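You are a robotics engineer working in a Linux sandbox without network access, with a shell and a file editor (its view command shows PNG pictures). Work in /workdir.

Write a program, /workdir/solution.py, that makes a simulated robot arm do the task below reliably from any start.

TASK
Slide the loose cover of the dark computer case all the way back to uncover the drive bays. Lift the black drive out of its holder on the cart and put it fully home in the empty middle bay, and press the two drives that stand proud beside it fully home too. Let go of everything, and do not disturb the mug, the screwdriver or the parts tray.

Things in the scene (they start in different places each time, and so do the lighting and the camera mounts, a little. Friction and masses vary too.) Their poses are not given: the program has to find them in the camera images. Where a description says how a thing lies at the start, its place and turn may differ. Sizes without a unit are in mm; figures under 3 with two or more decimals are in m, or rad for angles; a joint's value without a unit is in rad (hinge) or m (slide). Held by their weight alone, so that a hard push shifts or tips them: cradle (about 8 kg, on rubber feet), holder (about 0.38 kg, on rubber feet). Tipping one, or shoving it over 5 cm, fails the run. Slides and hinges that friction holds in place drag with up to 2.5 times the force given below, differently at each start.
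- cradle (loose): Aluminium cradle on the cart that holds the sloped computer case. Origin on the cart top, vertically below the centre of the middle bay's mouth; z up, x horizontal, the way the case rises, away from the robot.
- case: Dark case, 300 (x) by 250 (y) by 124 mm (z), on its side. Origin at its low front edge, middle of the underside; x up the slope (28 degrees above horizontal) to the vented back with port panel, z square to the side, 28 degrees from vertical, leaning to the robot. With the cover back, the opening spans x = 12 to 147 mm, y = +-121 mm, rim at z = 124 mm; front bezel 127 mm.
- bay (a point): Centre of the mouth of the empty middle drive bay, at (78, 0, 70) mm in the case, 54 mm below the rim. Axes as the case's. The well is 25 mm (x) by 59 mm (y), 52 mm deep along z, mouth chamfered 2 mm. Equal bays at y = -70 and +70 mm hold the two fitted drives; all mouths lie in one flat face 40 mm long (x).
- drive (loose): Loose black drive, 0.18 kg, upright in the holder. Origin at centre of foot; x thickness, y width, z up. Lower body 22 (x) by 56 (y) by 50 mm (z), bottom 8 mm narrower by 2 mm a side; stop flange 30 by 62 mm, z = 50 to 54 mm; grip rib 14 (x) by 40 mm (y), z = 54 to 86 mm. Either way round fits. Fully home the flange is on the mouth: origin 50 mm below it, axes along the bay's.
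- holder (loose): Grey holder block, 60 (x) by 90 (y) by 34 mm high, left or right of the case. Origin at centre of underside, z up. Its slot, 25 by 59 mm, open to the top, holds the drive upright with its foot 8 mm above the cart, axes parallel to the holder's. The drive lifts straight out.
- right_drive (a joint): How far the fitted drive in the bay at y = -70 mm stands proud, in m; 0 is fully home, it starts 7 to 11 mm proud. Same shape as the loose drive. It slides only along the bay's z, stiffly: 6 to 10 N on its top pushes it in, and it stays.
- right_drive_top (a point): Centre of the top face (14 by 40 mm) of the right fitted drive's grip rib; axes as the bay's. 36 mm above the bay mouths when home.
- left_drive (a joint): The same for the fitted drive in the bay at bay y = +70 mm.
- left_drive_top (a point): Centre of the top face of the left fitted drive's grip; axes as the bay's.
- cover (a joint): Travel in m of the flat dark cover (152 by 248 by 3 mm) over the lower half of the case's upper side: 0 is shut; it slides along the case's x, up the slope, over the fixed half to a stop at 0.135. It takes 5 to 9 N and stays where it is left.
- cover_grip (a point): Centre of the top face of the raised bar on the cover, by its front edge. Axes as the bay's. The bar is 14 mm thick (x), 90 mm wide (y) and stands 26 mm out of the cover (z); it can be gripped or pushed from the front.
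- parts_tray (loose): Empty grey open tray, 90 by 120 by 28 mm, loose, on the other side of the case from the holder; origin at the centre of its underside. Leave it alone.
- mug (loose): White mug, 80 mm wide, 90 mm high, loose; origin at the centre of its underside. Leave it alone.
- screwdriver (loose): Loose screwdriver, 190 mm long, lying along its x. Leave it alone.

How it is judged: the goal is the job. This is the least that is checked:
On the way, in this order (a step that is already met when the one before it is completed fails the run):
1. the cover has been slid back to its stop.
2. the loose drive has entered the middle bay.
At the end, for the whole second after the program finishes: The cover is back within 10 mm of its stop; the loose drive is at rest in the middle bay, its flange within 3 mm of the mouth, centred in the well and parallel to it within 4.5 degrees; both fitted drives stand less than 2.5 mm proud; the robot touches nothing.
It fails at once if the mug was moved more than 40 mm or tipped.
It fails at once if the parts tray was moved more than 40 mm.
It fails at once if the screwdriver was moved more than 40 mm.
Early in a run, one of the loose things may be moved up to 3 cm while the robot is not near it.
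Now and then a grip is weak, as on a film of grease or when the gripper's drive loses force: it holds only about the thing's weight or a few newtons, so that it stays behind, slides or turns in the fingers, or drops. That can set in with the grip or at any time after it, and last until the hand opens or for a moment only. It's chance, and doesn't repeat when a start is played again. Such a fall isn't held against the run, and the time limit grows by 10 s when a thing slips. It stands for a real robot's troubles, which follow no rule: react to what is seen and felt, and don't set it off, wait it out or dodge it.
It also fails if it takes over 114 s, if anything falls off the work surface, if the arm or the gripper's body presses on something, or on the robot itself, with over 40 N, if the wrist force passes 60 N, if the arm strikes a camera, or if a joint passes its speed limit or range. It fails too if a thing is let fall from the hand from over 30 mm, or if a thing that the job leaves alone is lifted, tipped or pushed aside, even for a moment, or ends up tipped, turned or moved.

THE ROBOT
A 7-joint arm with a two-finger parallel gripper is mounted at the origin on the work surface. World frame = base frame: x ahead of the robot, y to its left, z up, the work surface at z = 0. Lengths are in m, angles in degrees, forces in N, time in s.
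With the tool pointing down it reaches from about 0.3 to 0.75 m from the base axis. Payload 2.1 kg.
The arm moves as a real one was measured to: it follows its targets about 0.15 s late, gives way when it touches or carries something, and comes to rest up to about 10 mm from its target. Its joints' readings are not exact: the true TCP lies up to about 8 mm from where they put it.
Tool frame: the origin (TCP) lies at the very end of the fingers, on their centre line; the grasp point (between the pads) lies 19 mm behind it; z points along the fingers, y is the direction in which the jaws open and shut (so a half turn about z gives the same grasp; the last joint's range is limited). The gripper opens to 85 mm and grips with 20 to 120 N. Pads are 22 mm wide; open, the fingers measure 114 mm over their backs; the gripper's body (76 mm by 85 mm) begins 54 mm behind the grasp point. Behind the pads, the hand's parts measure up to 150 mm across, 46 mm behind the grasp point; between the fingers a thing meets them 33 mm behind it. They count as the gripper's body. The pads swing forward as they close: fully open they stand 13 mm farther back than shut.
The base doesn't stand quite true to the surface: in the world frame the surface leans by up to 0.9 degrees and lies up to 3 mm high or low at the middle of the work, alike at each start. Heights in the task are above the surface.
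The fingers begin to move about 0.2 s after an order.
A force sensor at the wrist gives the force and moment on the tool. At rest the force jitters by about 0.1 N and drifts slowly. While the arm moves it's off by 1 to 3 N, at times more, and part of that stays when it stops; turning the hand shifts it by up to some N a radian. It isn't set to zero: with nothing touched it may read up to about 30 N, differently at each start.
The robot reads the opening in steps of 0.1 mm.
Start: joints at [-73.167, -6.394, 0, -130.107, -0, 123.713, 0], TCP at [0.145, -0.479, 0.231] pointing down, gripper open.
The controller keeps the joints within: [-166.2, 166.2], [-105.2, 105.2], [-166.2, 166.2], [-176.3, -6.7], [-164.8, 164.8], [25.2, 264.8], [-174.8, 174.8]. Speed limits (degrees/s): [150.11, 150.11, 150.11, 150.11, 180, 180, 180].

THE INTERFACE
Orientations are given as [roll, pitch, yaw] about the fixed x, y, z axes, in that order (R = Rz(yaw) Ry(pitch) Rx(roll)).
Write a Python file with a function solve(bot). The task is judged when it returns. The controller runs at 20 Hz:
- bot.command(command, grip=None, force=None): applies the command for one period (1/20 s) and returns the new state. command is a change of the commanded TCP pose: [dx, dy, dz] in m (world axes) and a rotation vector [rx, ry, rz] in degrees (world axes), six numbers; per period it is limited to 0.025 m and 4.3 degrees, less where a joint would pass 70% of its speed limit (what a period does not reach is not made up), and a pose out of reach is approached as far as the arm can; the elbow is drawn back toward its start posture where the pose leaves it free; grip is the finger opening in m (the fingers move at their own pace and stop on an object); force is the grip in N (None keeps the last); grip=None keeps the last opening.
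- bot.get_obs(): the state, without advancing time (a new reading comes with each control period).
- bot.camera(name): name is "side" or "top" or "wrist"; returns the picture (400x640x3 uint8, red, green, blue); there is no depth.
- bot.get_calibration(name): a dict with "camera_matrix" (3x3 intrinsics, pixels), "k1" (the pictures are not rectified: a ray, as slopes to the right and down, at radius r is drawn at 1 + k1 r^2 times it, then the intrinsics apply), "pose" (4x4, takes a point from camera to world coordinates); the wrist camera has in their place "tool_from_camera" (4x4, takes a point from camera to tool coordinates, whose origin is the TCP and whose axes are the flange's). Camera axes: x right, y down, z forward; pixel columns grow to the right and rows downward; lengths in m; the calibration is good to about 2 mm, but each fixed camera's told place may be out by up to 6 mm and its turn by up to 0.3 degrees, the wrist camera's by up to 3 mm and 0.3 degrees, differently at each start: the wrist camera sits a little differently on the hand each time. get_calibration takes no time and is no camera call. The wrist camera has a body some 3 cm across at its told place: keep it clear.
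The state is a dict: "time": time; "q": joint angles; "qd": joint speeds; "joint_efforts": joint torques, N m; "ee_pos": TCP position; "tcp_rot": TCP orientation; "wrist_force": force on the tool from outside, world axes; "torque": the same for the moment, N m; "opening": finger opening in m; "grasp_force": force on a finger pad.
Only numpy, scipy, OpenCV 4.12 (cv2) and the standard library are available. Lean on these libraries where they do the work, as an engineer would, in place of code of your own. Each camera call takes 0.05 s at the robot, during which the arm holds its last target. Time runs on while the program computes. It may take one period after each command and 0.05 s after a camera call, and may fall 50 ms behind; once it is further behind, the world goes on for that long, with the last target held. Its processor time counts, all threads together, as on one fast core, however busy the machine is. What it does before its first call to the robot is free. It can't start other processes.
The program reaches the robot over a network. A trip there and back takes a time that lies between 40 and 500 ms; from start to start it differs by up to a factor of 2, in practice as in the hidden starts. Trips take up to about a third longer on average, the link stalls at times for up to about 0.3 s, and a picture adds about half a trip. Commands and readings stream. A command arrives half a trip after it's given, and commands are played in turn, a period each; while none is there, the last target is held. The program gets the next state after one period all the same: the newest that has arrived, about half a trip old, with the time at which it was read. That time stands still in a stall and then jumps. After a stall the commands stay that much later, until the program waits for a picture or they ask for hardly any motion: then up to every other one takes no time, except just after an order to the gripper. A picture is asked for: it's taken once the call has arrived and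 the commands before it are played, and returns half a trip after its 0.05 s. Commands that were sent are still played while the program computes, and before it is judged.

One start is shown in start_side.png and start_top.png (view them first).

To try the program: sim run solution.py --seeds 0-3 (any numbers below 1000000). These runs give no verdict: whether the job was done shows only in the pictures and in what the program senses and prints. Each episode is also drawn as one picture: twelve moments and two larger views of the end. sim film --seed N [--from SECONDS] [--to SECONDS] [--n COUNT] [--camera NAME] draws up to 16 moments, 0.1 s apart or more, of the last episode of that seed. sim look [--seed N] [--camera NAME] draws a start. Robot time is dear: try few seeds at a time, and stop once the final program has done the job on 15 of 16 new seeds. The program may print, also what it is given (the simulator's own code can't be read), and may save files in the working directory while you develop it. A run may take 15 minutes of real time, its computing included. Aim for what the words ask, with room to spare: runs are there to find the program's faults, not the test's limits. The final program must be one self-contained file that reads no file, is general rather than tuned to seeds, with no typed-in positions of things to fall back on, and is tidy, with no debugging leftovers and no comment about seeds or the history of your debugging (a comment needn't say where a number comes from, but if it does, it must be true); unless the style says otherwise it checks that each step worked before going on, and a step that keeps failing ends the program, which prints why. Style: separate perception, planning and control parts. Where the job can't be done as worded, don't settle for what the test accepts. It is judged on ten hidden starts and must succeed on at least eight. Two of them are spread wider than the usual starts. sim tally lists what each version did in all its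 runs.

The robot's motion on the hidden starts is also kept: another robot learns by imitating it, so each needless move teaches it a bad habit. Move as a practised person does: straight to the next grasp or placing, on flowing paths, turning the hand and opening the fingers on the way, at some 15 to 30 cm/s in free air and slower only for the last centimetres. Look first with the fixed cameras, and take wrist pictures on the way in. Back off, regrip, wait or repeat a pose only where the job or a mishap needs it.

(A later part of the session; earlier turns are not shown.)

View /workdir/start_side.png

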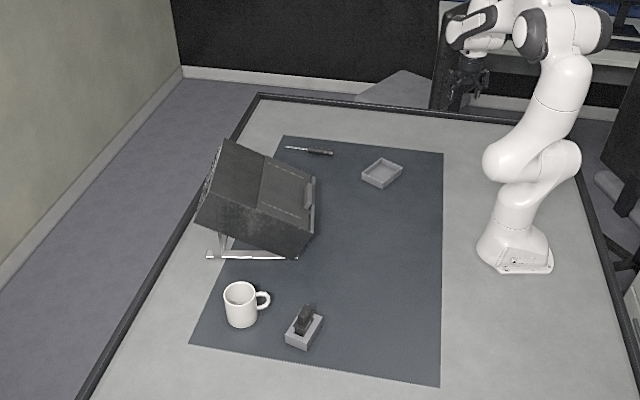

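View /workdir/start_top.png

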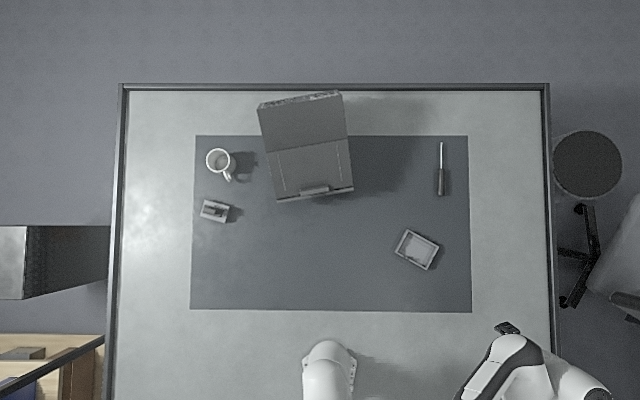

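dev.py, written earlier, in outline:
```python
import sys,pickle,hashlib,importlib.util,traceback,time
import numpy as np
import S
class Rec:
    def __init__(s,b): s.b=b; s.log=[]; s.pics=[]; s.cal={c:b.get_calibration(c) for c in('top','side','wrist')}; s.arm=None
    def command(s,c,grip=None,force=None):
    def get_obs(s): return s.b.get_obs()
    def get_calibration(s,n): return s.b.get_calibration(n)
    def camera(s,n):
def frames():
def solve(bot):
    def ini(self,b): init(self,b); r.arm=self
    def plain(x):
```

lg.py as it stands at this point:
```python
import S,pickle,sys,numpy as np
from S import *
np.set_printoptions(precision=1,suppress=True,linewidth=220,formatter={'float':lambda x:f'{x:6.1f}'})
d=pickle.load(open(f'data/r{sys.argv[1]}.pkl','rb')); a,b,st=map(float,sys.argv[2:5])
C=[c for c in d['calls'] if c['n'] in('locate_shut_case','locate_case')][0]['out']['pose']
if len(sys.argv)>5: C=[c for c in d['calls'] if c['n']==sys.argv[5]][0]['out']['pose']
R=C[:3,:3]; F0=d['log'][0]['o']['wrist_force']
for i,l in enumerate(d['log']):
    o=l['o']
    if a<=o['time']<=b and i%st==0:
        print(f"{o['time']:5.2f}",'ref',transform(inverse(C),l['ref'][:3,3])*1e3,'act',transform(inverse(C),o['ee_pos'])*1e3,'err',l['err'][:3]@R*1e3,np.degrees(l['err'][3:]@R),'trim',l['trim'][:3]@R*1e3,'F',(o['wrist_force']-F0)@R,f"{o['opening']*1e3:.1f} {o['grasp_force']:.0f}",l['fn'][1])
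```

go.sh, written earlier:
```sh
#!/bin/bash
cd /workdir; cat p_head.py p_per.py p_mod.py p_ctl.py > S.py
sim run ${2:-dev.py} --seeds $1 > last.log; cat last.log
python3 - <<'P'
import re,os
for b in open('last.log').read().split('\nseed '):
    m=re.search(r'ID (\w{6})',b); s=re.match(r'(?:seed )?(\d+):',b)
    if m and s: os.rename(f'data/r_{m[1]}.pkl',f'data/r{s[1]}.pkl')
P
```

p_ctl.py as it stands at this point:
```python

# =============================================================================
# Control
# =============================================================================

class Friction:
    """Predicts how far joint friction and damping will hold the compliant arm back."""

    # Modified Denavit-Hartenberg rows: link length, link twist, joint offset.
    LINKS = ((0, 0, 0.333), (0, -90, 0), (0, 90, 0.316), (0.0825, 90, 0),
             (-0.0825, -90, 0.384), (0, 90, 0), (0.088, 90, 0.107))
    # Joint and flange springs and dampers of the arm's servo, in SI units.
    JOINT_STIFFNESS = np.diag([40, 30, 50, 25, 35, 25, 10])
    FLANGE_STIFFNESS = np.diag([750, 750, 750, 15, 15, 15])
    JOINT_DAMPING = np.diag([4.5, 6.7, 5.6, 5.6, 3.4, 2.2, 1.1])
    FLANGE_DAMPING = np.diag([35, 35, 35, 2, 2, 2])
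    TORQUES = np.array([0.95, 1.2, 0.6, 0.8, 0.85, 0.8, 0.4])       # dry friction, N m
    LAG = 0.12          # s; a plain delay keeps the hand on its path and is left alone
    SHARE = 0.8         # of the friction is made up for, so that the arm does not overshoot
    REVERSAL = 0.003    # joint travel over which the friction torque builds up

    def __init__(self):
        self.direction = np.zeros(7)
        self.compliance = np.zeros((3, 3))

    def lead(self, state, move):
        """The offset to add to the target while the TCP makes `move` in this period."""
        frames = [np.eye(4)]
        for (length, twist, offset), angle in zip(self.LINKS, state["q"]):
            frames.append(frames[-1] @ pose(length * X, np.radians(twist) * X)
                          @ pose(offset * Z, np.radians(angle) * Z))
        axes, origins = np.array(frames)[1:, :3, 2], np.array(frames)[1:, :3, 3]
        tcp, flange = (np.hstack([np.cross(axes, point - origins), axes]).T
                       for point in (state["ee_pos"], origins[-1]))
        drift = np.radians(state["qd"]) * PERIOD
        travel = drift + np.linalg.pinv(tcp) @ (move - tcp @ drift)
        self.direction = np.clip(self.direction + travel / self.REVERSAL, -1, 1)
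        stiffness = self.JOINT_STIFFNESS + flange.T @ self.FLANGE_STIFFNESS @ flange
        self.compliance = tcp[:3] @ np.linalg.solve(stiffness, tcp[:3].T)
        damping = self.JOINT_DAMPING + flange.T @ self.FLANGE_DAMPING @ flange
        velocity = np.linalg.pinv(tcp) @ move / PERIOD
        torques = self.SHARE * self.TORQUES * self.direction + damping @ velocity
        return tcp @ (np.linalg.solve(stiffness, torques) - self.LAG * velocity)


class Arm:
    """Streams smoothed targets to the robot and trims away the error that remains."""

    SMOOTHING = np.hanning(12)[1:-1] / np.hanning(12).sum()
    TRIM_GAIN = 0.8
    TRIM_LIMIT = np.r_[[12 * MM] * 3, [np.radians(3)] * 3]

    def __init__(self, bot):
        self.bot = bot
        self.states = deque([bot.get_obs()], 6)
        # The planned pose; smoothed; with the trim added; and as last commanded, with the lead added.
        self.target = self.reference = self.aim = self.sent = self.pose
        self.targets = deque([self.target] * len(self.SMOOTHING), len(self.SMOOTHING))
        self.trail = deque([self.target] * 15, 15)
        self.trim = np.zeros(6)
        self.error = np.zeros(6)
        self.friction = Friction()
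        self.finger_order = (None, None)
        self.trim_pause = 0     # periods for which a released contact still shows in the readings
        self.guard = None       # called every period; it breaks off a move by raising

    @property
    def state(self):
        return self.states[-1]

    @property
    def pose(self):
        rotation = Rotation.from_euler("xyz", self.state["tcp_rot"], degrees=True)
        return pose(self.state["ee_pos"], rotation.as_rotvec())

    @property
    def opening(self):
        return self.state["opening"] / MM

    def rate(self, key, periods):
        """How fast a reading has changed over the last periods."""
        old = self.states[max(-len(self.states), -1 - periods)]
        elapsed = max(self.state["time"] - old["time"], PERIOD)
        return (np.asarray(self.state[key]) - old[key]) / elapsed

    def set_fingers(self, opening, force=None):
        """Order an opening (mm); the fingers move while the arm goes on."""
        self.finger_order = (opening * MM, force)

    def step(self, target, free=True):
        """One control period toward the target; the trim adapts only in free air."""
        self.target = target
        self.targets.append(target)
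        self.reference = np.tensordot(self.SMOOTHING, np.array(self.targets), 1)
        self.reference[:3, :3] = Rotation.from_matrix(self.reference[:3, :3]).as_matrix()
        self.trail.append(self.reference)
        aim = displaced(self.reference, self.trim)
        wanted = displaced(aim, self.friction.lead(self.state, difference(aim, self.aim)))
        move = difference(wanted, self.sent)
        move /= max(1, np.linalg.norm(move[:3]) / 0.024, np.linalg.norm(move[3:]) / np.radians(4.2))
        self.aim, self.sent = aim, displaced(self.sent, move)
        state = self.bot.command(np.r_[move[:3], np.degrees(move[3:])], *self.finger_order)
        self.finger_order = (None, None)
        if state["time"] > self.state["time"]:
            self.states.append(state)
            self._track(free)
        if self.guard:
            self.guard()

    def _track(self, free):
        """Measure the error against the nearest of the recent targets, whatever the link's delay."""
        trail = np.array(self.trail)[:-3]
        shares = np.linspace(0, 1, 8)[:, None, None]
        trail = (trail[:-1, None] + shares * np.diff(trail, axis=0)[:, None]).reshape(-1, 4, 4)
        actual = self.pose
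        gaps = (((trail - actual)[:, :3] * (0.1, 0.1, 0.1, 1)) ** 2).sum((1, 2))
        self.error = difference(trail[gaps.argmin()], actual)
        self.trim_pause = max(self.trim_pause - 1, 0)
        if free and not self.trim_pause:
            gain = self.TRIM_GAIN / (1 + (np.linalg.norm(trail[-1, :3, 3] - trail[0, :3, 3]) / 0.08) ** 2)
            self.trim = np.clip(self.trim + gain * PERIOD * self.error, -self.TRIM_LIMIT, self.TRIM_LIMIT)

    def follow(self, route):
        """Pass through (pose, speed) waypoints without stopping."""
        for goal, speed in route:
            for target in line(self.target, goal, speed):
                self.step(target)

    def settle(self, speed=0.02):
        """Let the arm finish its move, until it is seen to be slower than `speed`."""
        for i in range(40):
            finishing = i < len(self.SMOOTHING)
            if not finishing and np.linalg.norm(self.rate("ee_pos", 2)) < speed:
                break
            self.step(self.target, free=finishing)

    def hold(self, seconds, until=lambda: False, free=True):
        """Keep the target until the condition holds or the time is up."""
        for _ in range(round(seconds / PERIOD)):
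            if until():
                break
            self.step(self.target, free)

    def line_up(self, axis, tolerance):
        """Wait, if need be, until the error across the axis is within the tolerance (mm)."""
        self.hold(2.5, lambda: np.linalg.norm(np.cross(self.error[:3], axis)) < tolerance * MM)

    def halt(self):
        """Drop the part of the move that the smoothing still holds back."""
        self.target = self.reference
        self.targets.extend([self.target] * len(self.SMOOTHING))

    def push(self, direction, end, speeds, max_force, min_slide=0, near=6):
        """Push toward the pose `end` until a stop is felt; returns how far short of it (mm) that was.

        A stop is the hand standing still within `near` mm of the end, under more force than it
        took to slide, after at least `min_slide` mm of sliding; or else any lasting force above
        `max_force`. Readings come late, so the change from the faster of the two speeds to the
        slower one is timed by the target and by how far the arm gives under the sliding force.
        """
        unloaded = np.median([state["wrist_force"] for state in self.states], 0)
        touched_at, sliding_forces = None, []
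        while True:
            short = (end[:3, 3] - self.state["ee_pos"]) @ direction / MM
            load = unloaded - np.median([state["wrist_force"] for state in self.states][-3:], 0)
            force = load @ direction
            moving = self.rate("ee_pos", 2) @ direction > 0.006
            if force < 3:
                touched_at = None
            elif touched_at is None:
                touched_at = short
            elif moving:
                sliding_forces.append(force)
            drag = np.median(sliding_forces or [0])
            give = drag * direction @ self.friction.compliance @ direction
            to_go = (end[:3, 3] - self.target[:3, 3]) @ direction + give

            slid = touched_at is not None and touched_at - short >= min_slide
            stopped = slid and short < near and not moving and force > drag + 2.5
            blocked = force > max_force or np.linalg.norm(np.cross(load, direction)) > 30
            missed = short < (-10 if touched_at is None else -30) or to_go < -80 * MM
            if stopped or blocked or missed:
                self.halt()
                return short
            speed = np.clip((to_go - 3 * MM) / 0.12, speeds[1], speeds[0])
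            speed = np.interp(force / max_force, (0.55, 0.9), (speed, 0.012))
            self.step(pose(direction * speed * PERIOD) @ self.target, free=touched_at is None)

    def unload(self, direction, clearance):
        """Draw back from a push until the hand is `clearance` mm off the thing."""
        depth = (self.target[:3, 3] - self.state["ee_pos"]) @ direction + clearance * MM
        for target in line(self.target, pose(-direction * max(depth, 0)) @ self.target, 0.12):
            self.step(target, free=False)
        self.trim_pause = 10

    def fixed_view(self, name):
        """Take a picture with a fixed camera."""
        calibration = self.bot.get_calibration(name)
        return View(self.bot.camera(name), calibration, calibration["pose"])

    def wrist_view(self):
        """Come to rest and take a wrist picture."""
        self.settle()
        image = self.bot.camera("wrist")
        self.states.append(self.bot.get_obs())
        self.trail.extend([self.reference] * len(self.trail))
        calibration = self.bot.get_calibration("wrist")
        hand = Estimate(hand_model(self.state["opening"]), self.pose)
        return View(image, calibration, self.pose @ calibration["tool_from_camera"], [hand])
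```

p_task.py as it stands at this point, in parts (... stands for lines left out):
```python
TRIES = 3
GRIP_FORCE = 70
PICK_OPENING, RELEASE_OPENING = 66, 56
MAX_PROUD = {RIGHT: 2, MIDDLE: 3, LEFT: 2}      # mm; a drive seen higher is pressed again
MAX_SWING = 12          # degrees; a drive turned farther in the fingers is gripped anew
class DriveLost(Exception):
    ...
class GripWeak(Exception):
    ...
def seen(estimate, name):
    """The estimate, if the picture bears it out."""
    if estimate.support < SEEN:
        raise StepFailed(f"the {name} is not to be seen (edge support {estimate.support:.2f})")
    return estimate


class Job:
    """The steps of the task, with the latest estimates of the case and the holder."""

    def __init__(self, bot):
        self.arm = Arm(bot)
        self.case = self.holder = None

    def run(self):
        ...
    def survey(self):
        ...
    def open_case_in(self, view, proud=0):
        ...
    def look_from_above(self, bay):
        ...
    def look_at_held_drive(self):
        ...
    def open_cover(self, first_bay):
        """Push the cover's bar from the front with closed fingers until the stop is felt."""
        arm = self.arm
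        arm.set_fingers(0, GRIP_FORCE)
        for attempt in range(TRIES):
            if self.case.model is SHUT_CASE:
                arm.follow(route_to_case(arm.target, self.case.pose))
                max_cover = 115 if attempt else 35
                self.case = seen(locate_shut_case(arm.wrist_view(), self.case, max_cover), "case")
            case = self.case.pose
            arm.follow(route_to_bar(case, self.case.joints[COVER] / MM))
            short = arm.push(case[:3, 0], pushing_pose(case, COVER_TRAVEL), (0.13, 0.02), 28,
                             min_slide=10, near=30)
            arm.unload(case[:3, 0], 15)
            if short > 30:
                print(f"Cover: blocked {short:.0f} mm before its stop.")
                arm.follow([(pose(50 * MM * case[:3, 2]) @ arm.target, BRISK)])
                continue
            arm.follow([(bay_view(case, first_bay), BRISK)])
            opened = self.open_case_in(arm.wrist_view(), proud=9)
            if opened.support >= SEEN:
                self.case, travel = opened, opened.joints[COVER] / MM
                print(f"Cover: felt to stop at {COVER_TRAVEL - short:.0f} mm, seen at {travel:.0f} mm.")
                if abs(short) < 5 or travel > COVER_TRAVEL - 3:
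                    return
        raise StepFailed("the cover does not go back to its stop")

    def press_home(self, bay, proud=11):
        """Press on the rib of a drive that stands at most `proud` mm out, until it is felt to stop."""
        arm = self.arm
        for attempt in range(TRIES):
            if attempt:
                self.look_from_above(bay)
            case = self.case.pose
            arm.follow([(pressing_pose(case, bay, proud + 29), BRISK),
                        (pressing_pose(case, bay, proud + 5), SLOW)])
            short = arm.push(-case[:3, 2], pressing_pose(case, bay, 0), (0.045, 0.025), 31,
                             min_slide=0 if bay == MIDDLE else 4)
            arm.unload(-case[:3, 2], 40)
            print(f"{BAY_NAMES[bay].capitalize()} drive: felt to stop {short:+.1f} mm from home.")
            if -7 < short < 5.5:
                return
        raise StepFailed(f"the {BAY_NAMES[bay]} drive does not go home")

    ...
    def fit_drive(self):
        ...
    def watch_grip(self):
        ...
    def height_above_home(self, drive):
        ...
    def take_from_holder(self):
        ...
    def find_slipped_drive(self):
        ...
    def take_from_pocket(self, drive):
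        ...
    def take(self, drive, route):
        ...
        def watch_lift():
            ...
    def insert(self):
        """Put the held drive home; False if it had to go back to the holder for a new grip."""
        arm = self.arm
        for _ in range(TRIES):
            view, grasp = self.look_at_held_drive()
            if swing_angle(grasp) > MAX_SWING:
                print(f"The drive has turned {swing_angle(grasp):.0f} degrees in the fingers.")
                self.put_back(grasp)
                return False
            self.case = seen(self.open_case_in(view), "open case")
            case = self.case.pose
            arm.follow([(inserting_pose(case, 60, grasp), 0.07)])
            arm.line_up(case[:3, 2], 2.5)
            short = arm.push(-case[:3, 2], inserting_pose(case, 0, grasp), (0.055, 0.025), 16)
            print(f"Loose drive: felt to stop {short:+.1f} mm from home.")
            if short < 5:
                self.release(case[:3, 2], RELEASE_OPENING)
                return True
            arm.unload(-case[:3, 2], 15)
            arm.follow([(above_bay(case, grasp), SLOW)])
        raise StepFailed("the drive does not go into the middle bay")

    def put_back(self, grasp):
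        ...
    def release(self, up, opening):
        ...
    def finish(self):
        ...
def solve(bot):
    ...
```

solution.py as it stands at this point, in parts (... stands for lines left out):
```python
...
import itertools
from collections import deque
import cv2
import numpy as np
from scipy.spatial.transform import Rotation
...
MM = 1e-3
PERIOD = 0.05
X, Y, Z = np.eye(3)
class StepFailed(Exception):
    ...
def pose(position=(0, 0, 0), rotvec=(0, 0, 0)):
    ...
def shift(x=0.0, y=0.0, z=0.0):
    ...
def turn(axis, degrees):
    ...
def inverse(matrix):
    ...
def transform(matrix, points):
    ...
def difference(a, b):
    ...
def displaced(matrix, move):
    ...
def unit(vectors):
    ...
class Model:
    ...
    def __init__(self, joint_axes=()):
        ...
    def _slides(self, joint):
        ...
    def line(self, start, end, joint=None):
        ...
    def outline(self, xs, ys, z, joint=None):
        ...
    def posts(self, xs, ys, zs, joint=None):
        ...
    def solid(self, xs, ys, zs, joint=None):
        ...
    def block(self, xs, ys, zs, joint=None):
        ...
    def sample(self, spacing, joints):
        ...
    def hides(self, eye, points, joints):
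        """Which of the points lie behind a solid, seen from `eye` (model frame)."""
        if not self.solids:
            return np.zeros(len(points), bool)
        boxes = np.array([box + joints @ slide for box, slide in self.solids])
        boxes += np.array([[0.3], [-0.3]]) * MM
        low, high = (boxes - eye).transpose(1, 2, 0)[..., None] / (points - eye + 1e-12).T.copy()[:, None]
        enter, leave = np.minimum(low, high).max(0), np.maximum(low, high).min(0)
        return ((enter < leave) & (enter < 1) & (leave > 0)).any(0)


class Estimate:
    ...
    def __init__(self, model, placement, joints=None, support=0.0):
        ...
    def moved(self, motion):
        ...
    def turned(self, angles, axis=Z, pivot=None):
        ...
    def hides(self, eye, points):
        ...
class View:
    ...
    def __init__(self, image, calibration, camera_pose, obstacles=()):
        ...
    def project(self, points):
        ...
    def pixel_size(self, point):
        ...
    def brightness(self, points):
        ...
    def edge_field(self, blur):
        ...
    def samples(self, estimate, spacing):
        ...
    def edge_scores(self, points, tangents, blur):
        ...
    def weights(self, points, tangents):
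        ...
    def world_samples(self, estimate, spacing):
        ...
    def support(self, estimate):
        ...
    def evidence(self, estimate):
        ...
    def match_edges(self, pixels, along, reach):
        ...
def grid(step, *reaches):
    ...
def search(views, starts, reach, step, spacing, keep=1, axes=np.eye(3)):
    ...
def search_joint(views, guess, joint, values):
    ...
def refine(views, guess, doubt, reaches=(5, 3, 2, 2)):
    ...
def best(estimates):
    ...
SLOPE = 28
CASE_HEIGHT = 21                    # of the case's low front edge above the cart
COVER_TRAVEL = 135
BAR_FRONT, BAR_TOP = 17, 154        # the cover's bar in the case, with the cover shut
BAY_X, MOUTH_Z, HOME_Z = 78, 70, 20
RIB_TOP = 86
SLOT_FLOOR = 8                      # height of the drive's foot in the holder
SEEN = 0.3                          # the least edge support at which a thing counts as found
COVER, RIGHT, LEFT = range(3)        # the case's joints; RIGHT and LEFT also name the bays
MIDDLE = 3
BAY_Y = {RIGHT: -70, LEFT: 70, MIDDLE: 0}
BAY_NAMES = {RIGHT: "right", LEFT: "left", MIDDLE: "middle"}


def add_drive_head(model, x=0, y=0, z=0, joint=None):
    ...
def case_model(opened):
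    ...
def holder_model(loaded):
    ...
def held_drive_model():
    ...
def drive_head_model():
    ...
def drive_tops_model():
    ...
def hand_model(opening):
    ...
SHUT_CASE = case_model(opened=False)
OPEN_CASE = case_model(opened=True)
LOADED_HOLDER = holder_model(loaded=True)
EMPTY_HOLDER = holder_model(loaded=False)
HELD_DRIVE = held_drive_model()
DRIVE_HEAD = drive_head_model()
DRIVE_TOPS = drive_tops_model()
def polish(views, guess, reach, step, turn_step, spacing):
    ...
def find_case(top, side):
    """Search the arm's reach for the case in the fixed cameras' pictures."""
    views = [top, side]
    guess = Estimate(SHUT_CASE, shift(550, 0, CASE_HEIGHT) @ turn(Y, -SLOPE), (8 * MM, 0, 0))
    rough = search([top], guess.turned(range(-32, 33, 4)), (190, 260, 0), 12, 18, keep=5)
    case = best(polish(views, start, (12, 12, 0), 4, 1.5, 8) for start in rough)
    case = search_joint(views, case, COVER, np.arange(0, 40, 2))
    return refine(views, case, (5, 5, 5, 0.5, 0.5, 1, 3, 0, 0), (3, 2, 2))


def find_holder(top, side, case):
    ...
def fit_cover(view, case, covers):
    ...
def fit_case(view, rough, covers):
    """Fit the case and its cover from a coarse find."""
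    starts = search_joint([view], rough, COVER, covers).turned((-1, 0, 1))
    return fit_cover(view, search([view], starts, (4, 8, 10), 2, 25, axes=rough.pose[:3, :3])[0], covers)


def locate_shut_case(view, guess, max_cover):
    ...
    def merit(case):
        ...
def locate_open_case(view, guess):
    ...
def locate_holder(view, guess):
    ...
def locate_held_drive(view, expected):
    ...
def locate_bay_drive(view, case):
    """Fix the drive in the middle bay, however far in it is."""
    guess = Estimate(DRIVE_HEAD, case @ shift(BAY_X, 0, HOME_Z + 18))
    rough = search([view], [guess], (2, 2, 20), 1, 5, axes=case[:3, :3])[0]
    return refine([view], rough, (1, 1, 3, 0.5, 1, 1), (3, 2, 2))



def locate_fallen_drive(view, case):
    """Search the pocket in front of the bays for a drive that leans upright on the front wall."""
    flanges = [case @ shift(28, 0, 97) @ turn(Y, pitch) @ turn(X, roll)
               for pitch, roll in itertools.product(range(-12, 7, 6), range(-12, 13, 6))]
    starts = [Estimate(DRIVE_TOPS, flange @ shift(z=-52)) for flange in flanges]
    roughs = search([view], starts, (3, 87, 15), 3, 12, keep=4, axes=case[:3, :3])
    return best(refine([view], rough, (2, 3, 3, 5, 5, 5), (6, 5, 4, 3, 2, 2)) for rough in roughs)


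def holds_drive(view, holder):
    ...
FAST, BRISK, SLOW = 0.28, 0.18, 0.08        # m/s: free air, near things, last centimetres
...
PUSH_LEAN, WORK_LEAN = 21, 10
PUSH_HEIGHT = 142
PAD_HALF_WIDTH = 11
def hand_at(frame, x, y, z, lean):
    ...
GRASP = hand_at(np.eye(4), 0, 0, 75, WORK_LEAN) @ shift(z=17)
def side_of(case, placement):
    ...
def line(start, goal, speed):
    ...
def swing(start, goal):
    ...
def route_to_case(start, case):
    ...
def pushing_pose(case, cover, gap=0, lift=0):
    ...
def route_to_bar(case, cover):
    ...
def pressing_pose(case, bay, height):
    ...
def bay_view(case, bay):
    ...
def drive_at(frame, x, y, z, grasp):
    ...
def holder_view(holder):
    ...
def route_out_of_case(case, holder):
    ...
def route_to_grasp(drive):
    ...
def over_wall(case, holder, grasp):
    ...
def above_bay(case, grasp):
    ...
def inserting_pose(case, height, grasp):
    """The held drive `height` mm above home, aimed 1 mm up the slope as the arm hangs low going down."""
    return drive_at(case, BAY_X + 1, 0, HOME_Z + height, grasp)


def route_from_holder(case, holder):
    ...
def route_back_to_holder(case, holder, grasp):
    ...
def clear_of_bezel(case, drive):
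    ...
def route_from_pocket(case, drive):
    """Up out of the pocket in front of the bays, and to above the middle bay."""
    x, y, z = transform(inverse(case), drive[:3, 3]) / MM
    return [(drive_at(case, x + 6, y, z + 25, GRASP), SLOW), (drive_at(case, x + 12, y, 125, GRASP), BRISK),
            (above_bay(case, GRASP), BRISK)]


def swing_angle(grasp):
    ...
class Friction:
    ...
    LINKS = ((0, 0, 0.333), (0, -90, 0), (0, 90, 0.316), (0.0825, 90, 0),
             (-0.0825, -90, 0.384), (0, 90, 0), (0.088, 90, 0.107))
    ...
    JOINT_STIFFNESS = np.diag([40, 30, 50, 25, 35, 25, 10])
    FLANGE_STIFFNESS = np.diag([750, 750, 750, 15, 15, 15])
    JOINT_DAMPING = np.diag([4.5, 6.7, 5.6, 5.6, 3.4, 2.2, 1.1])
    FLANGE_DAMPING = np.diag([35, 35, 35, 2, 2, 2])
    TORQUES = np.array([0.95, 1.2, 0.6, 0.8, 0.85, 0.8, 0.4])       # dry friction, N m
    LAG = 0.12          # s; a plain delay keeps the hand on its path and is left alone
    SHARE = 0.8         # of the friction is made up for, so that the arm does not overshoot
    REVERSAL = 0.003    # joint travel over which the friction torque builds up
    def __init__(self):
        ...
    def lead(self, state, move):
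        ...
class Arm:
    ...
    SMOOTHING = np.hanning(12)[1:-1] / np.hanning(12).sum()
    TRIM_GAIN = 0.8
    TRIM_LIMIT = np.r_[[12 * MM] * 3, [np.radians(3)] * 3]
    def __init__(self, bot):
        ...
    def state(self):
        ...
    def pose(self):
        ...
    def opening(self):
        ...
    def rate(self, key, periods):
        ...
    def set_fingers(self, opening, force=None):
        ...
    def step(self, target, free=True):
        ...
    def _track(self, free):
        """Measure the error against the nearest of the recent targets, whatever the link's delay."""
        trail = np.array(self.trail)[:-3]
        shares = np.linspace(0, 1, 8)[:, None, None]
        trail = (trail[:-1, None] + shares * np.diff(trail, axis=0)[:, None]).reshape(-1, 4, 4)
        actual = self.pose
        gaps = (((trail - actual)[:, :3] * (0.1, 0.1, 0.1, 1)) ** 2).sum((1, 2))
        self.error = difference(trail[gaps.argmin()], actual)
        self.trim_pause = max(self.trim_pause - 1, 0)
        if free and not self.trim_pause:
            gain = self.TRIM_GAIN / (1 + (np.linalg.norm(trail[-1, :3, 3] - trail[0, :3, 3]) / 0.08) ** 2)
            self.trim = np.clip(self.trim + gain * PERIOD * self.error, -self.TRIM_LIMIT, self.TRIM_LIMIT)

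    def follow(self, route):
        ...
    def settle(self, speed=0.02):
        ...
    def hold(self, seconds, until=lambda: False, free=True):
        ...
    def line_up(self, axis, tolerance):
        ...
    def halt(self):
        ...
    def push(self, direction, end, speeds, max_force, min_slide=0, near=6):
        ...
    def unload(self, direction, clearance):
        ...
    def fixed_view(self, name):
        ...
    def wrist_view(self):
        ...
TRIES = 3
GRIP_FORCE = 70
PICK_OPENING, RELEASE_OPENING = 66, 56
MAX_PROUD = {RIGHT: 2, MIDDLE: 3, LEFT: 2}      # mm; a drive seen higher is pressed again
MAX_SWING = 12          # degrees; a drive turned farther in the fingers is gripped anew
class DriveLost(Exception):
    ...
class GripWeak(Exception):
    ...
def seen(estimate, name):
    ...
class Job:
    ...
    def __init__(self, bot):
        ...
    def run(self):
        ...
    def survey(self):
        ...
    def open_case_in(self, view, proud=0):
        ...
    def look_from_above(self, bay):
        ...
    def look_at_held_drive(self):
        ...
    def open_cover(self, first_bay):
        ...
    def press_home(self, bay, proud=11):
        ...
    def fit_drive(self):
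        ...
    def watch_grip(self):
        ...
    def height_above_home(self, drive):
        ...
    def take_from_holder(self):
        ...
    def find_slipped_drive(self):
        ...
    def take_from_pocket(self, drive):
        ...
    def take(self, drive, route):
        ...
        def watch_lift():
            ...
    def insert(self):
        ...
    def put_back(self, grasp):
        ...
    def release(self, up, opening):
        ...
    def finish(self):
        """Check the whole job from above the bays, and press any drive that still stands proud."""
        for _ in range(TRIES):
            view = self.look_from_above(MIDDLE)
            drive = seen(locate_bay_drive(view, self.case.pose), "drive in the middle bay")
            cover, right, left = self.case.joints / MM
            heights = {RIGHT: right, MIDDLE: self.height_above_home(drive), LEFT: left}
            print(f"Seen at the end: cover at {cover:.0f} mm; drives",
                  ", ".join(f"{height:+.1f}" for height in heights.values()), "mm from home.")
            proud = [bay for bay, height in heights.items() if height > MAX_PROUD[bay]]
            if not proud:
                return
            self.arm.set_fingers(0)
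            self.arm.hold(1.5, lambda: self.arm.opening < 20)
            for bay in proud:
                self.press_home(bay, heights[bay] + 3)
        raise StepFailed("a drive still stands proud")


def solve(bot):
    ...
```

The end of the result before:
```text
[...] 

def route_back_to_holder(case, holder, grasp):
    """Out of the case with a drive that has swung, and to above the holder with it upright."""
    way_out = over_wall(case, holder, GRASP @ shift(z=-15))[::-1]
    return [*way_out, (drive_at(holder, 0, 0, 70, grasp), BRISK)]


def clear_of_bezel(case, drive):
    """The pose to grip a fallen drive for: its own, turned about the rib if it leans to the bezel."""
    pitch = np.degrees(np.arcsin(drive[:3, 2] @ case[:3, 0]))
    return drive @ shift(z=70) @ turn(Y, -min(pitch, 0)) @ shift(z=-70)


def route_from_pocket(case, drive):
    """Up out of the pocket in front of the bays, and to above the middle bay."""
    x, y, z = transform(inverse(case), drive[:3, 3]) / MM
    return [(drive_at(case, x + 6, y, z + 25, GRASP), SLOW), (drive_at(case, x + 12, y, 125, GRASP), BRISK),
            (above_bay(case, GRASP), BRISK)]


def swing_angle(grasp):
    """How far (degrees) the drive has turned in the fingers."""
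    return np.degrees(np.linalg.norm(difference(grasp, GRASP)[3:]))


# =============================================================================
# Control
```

```bash
cd /workdir; python3 - <<'E'
def sub(f,a,b,n=1):
    s=open(f).read(); assert s.count(a)==n,(f,a,s.count(a)); open(f,'w').write(s.replace(a,b))
c,t,m,p,l='p_ctl.py','p_task.py','p_mod.py','p_per.py','p_plan.py'
sub(p,'''        low, high = (boxes - eye).transpose(1, 2, 0)[..., None] / (points - eye + 1e-12).T.copy()[:, None]
''','''        rays = (points - eye + 1e-12).T.copy()
        low, high = (boxes - eye).transpose(1, 2, 0)[..., None] / rays[:, None]
''')
sub(m,'''    return fit_cover(view, search([view], starts, (4, 8, 10), 2, 25, axes=rough.pose[:3, :3])[0], covers)''','''    fine = search([view], starts, (4, 8, 10), 2, 25, axes=rough.pose[:3, :3])[0]
    return fit_cover(view, fine, covers)''')
sub(m,"\n\n\n\ndef locate_fallen","\n\n\ndef locate_fallen")
sub(m,"range(3)        # the","range(3)       # the")
sub(m,'''"""Search the arm's reach for the case in the fixed cameras' pictures."""''','''"""Search the work area in front of the arm for the case, in the fixed cameras' pictures."""''')
sub(l,'''"""The held drive `height` mm above home, aimed 1 mm up the slope as the arm hangs low going down."""''','''"""The held drive `height` mm above home; 1 mm up the slope, as the arm hangs low going down."""''')
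sub(l,'''    return [(drive_at(case, x + 6, y, z + 25, GRASP), SLOW), (drive_at(case, x + 12, y, 125, GRASP), BRISK),
            (above_bay(case, GRASP), BRISK)]''','''    return [(drive_at(case, x + 6, y, z + 25, GRASP), SLOW),
            (drive_at(case, x + 12, y, 125, GRASP), BRISK), (above_bay(case, GRASP), BRISK)]''')
sub(c,'''            gain = self.TRIM_GAIN / (1 + (np.linalg.norm(trail[-1, :3, 3] - trail[0, :3, 3]) / 0.08) ** 2)
            self.trim = np.clip(self.trim + gain * PERIOD * self.error, -self.TRIM_LIMIT, self.TRIM_LIMIT)''','''            travelled = np.linalg.norm(trail[-1, :3, 3] - trail[0, :3, 3])
            change = self.TRIM_GAIN / (1 + (travelled / 0.08) ** 2) * PERIOD * self.error
            self.trim = np.clip(self.trim + change, -self.TRIM_LIMIT, self.TRIM_LIMIT)''')
sub(t,'''            proud = [bay for''','''            if cover < COVER_TRAVEL - 8:
                raise StepFailed("the cover is no longer at its stop")
            proud = [bay for''')
for f in (p,m,l,c,t):
    s=open(f).read().strip('\n'); open(f,'w').write('\n\n'+s+'\n')
s=open('p_head.py').read().strip('\n'); open('p_head.py','w').write(s+'\n')
E
cat p_head.py p_per.py p_mod.py p_plan.py p_ctl.py p_task.py > solution.py; cp solution.py S.py; awk 'length>104{print FILENAME": "FNR": "length}' solution.py; grep -c '^$' solution.py; python3 -c "
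s=open('solution.py').read();print('\n\n\n\n' in s)"; sim run solution.py --seeds 20-23
```

```text
225
False
seed 20: ran (32.86 s, 1.03 s of it while the program computed)
  peaks (forces smoothed over 0.04 s; joint_speed as a share of its limit): {'wrist_N': 27.12, 'joint_speed': 0.29}
  printed:
    Cover: felt to stop at 138 mm, seen at 134 mm.
    Right drive: felt to stop -1.6 mm from home.
    Left drive: felt to stop +1.6 mm from home.
    Loose drive: felt to stop -0.8 mm from home.
    Seen at the end: cover at 137 mm; drives -2.4, -1.4, -2.9 mm from home.
    Done: the cover is back and all three drives are home.
seed 21: ran (32.97 s, 1.16 s of it while the program computed)
  peaks (forces smoothed over 0.04 s; joint_speed as a share of its limit): {'wrist_N': 32.0, 'joint_speed': 0.3}
  printed:
    Cover: felt to stop at 139 mm, seen at 137 mm.
    Right drive: felt to stop -2.2 mm from home.
    Left drive: felt to stop +0.5 mm from home.
    Loose drive: felt to stop -4.0 mm from home.
    Seen at the end: cover at 135 mm; drives -1.0, -3.1, -0.7 mm from home.
    Done: the cover is back and all three drives are home.
seed 22: ran (33.41 s, 1.09 s of it while the program computed)
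  peaks (forces smoothed over 0.04 s; joint_speed as a share of its limit): {'wrist_N': 26.66, 'joint_speed': 0.28}
  printed:
    Cover: felt to stop at 155 mm, seen at 136 mm.
    Right drive: felt to stop -0.2 mm from home.
    Left drive: felt to stop +1.1 mm from home.
    Loose drive: felt to stop +0.3 mm from home.
    Seen at the end: cover at 136 mm; drives -0.4, -1.4, -0.6 mm from home.
    Done: the cover is back and all three drives are home.
seed 23: ran (32.14 s, 1.12 s of it while the program computed)
  peaks (forces smoothed over 0.04 s; joint_speed as a share of its limit): {'wrist_N': 29.89, 'joint_speed': 0.34}
  printed:
    Cover: felt to stop at 135 mm, seen at 136 mm.
    Left drive: felt to stop -1.8 mm from home.
    Right drive: felt to stop -3.7 mm from home.
    Loose drive: felt to stop +0.0 mm from home.
    Seen at the end: cover at 136 mm; drives -1.2, -2.6, -0.5 mm from home.
    Done: the cover is back and all three drives are home.
seed 20 drawn, picture: /workdir/pics/film_46_20.png
seed 21 drawn, picture: /workdir/pics/film_46_21.png
seed 22 drawn, picture: /workdir/pics/film_46_22.png
seed 23 drawn, picture: /workdir/pics/film_46_23.png
4 run
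```

View /workdir/pics/film_46_22.png

```bash
cd /workdir; sim film --seed 22 --from 3 --to 11 --n 16 --camera wrist; cat > ends.py <<'E'
import sys,cv2,glob,numpy as np
ims=[]
for s in sys.argv[1:]:
    f=sorted(glob.glob(f'pics/film_*_{s}.png'),key=lambda f:int(f.split('_')[1]))
    a=[cv2.imread(x) for x in f];a=[x for x in a if x.shape[:2]==(1125,1200)][-1][675:].copy();cv2.putText(a,s,(10,440),0,1,(0,255,255),2);ims.append(a)
while len(ims)%2: ims.append(ims[0]*0)
cv2.imwrite('z.png',np.vstack([np.hstack(ims[i:i+2]) for i in range(0,len(ims),2)]))
E
python3 ends.py 20 21 22 23
```

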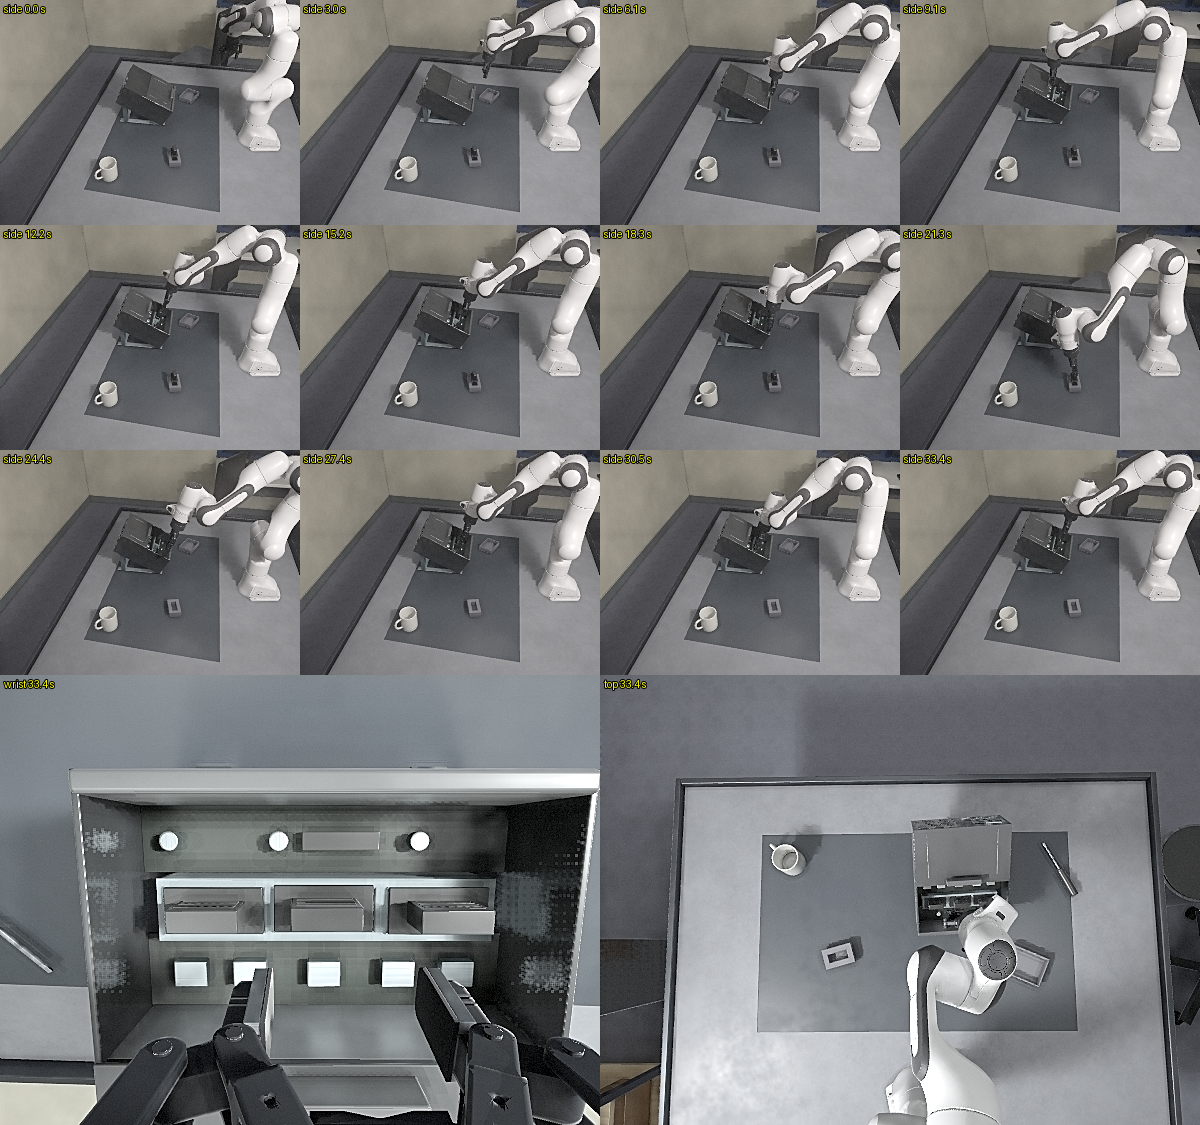

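```text
picture: /workdir/pics/part_4_22.png
```

View /workdir/pics/part_4_22.png

View /workdir/z.png

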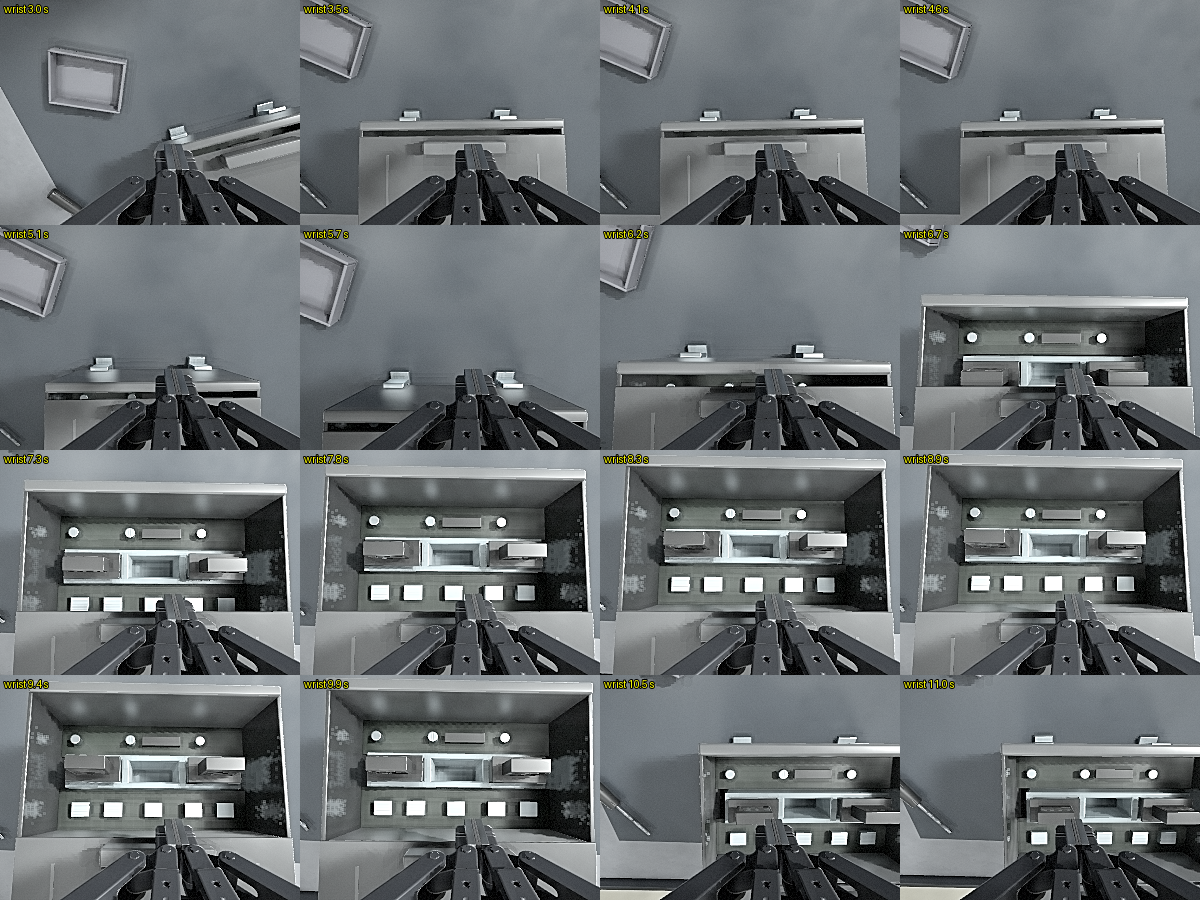

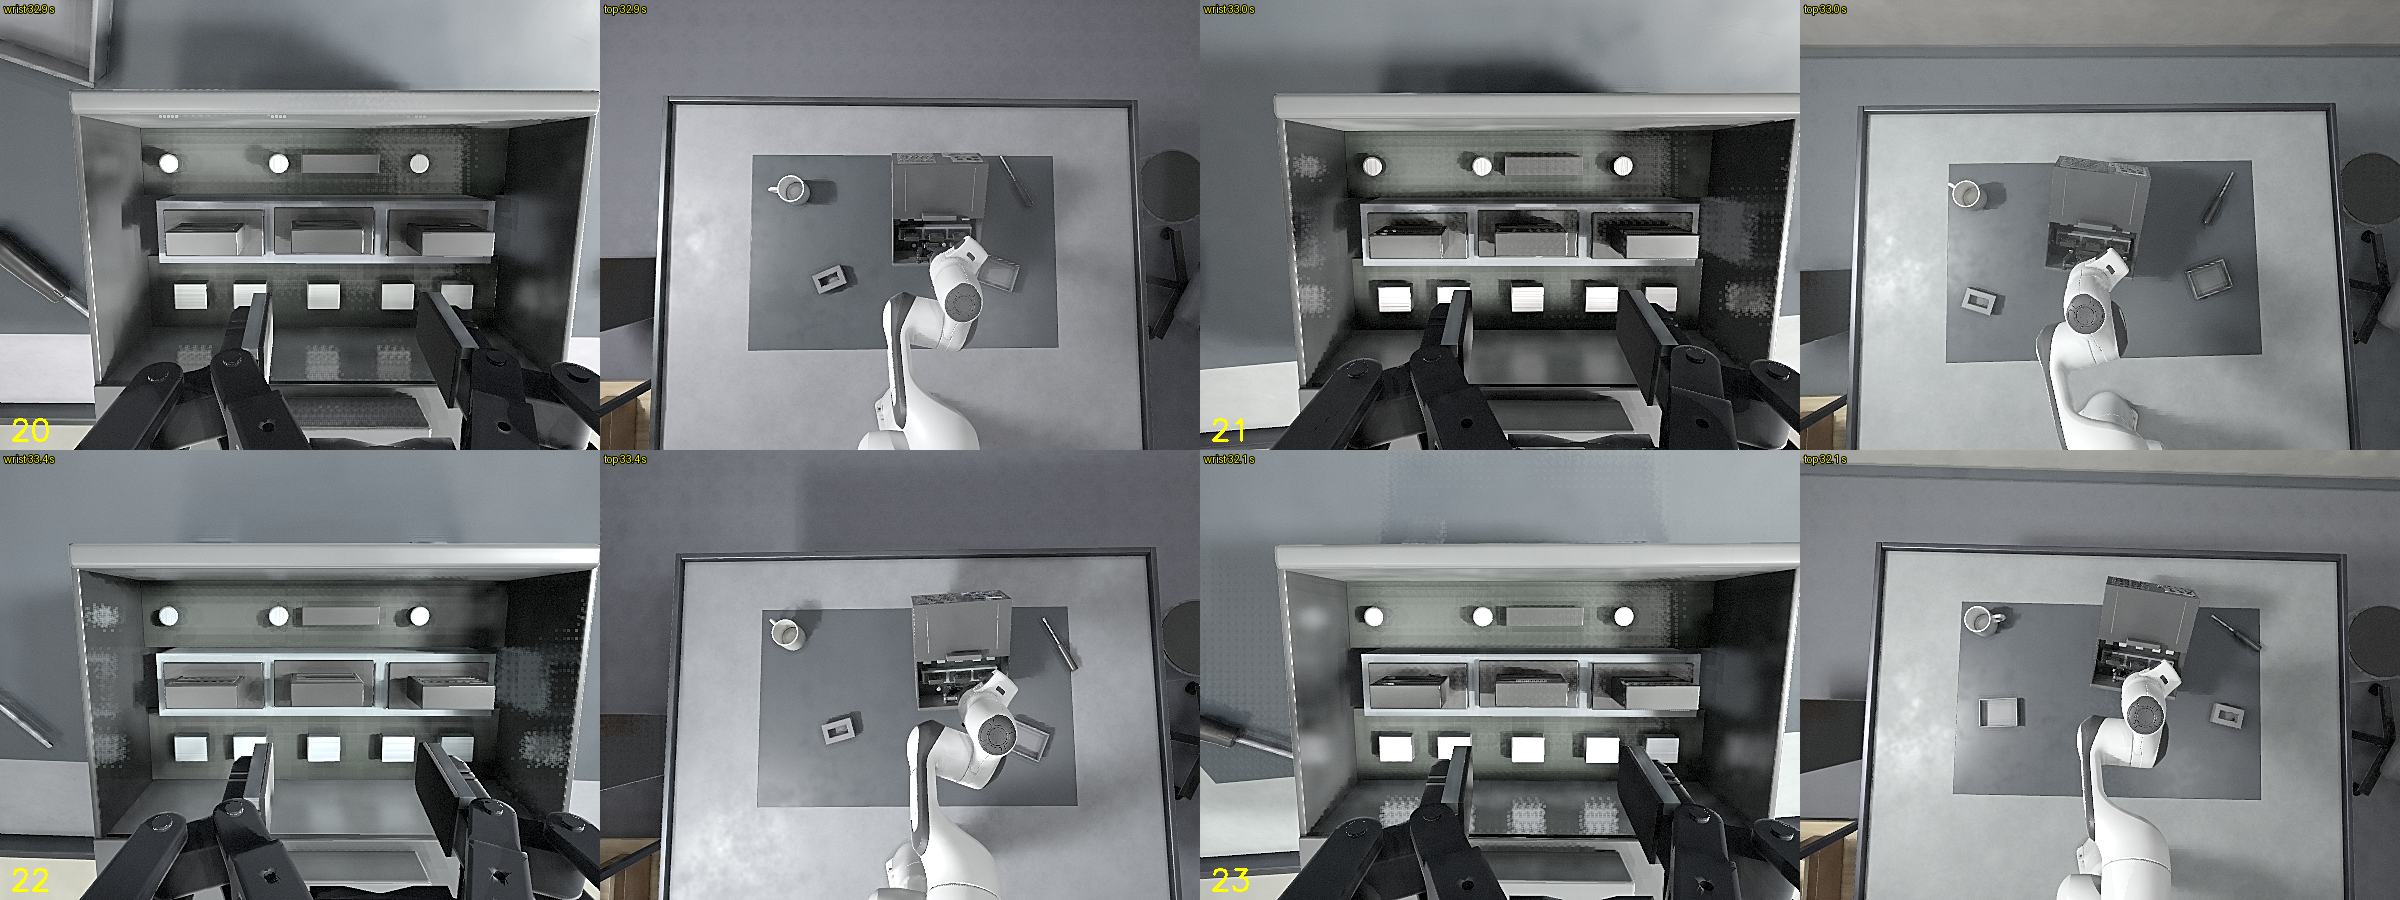

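```bash
cd /workdir; python3 - <<'E'
def sub(f,a,b,n=1):
    s=open(f).read(); assert s.count(a)==n,(f,a,s.count(a)); open(f,'w').write(s.replace(a,b))
c,t='p_ctl.py','p_task.py'
sub(c,'''            if stopped or blocked or missed:
                self.halt()
                return short
''','''            if stopped or blocked or missed:
                self.halt()
                return short if stopped or blocked else np.inf
''')
sub(c,'''        `max_force`. Readings come late, so the change from the faster of the two speeds to the
        slower one is timed by the target and by how far the arm gives under the sliding force.
''','''        `max_force`. If the hand passes the end without a stop, the result is infinite.
        Readings come late, so the change from the faster of the two speeds to the slower one
        is timed by the target and by how far the arm gives under the sliding force.
''')
sub(t,'''class Job:''','''def report(name, short):
    """Print how a push ended."""
    print(f"{name}:", f"stop felt {short:+.1f} mm short of its end." if short < np.inf else "no stop felt.")


class Job:''')
sub(t,'''            if short > 30:
                print(f"Cover: blocked {short:.0f} mm before its stop.")
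''','''            report("Cover", short)
            if short > 30:
''')
sub(t,'''                self.case, travel = opened, opened.joints[COVER] / MM
                print(f"Cover: felt to stop at {COVER_TRAVEL - short:.0f} mm, seen at {travel:.0f} mm.")
                if abs(short) < 5 or travel > COVER_TRAVEL - 3:
''','''                self.case = opened
                if abs(short) < 5 or opened.joints[COVER] / MM > COVER_TRAVEL - 3:
''')
sub(t,"max_cover = 115 if attempt else 35","max_cover = COVER_TRAVEL if attempt else 35")
sub(t,'''print(f"{BAY_NAMES[bay].capitalize()} drive: felt to stop {short:+.1f} mm from home.")''','''report(f"{BAY_NAMES[bay].capitalize()} drive", short)''')
sub(t,'''print(f"Loose drive: felt to stop {short:+.1f} mm from home.")''','''report("Loose drive", short)''')
sub(t,'''    print(f"{name}:", f"stop felt {short:+.1f} mm short of its end." if short < np.inf else "no stop felt.")''','''    outcome = f"stop felt {short:+.1f} mm short of its end" if short < np.inf else "no stop felt"
    print(f"{name}: {outcome}.")''')
E
cat > high.py <<'E'
import sys; sys.path.insert(0,'/workdir')
import dev,S
f=S.locate_shut_case; n=[0]
def g(*a):
    e=f(*a); n[0]+=1
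    return e.moved(S.shift(-32,0,0)) if n[0]==1 else e
S.locate_shut_case=g
solve=dev.solve
E
cp data/r10.pkl data/keep_r10.pkl; ./go.sh 10 high.py; cp data/r10.pkl data/r909.pkl; cp data/keep_r10.pkl data/r10.pkl; python3 lg.py 909 4 17 4 | cut -c1-190
```

```text
seed 10: ran (6.54 s, 0.52 s of it while the program computed)
  peaks (forces smoothed over 0.04 s; joint_speed as a share of its limit): {'wrist_N': 1.71, 'joint_speed': 0.19}
  printed:
    Stopped: the case is not to be seen (edge support 0.00).
    sup case:0.67/0.37 holder:0.63/0.20 shut_case:0.00/0.48
    moved [array([-26.3, -10.7,   9.9])]
    ID d767a0
seed 10 drawn, picture: /workdir/pics/film_47_10.png
1 run
```

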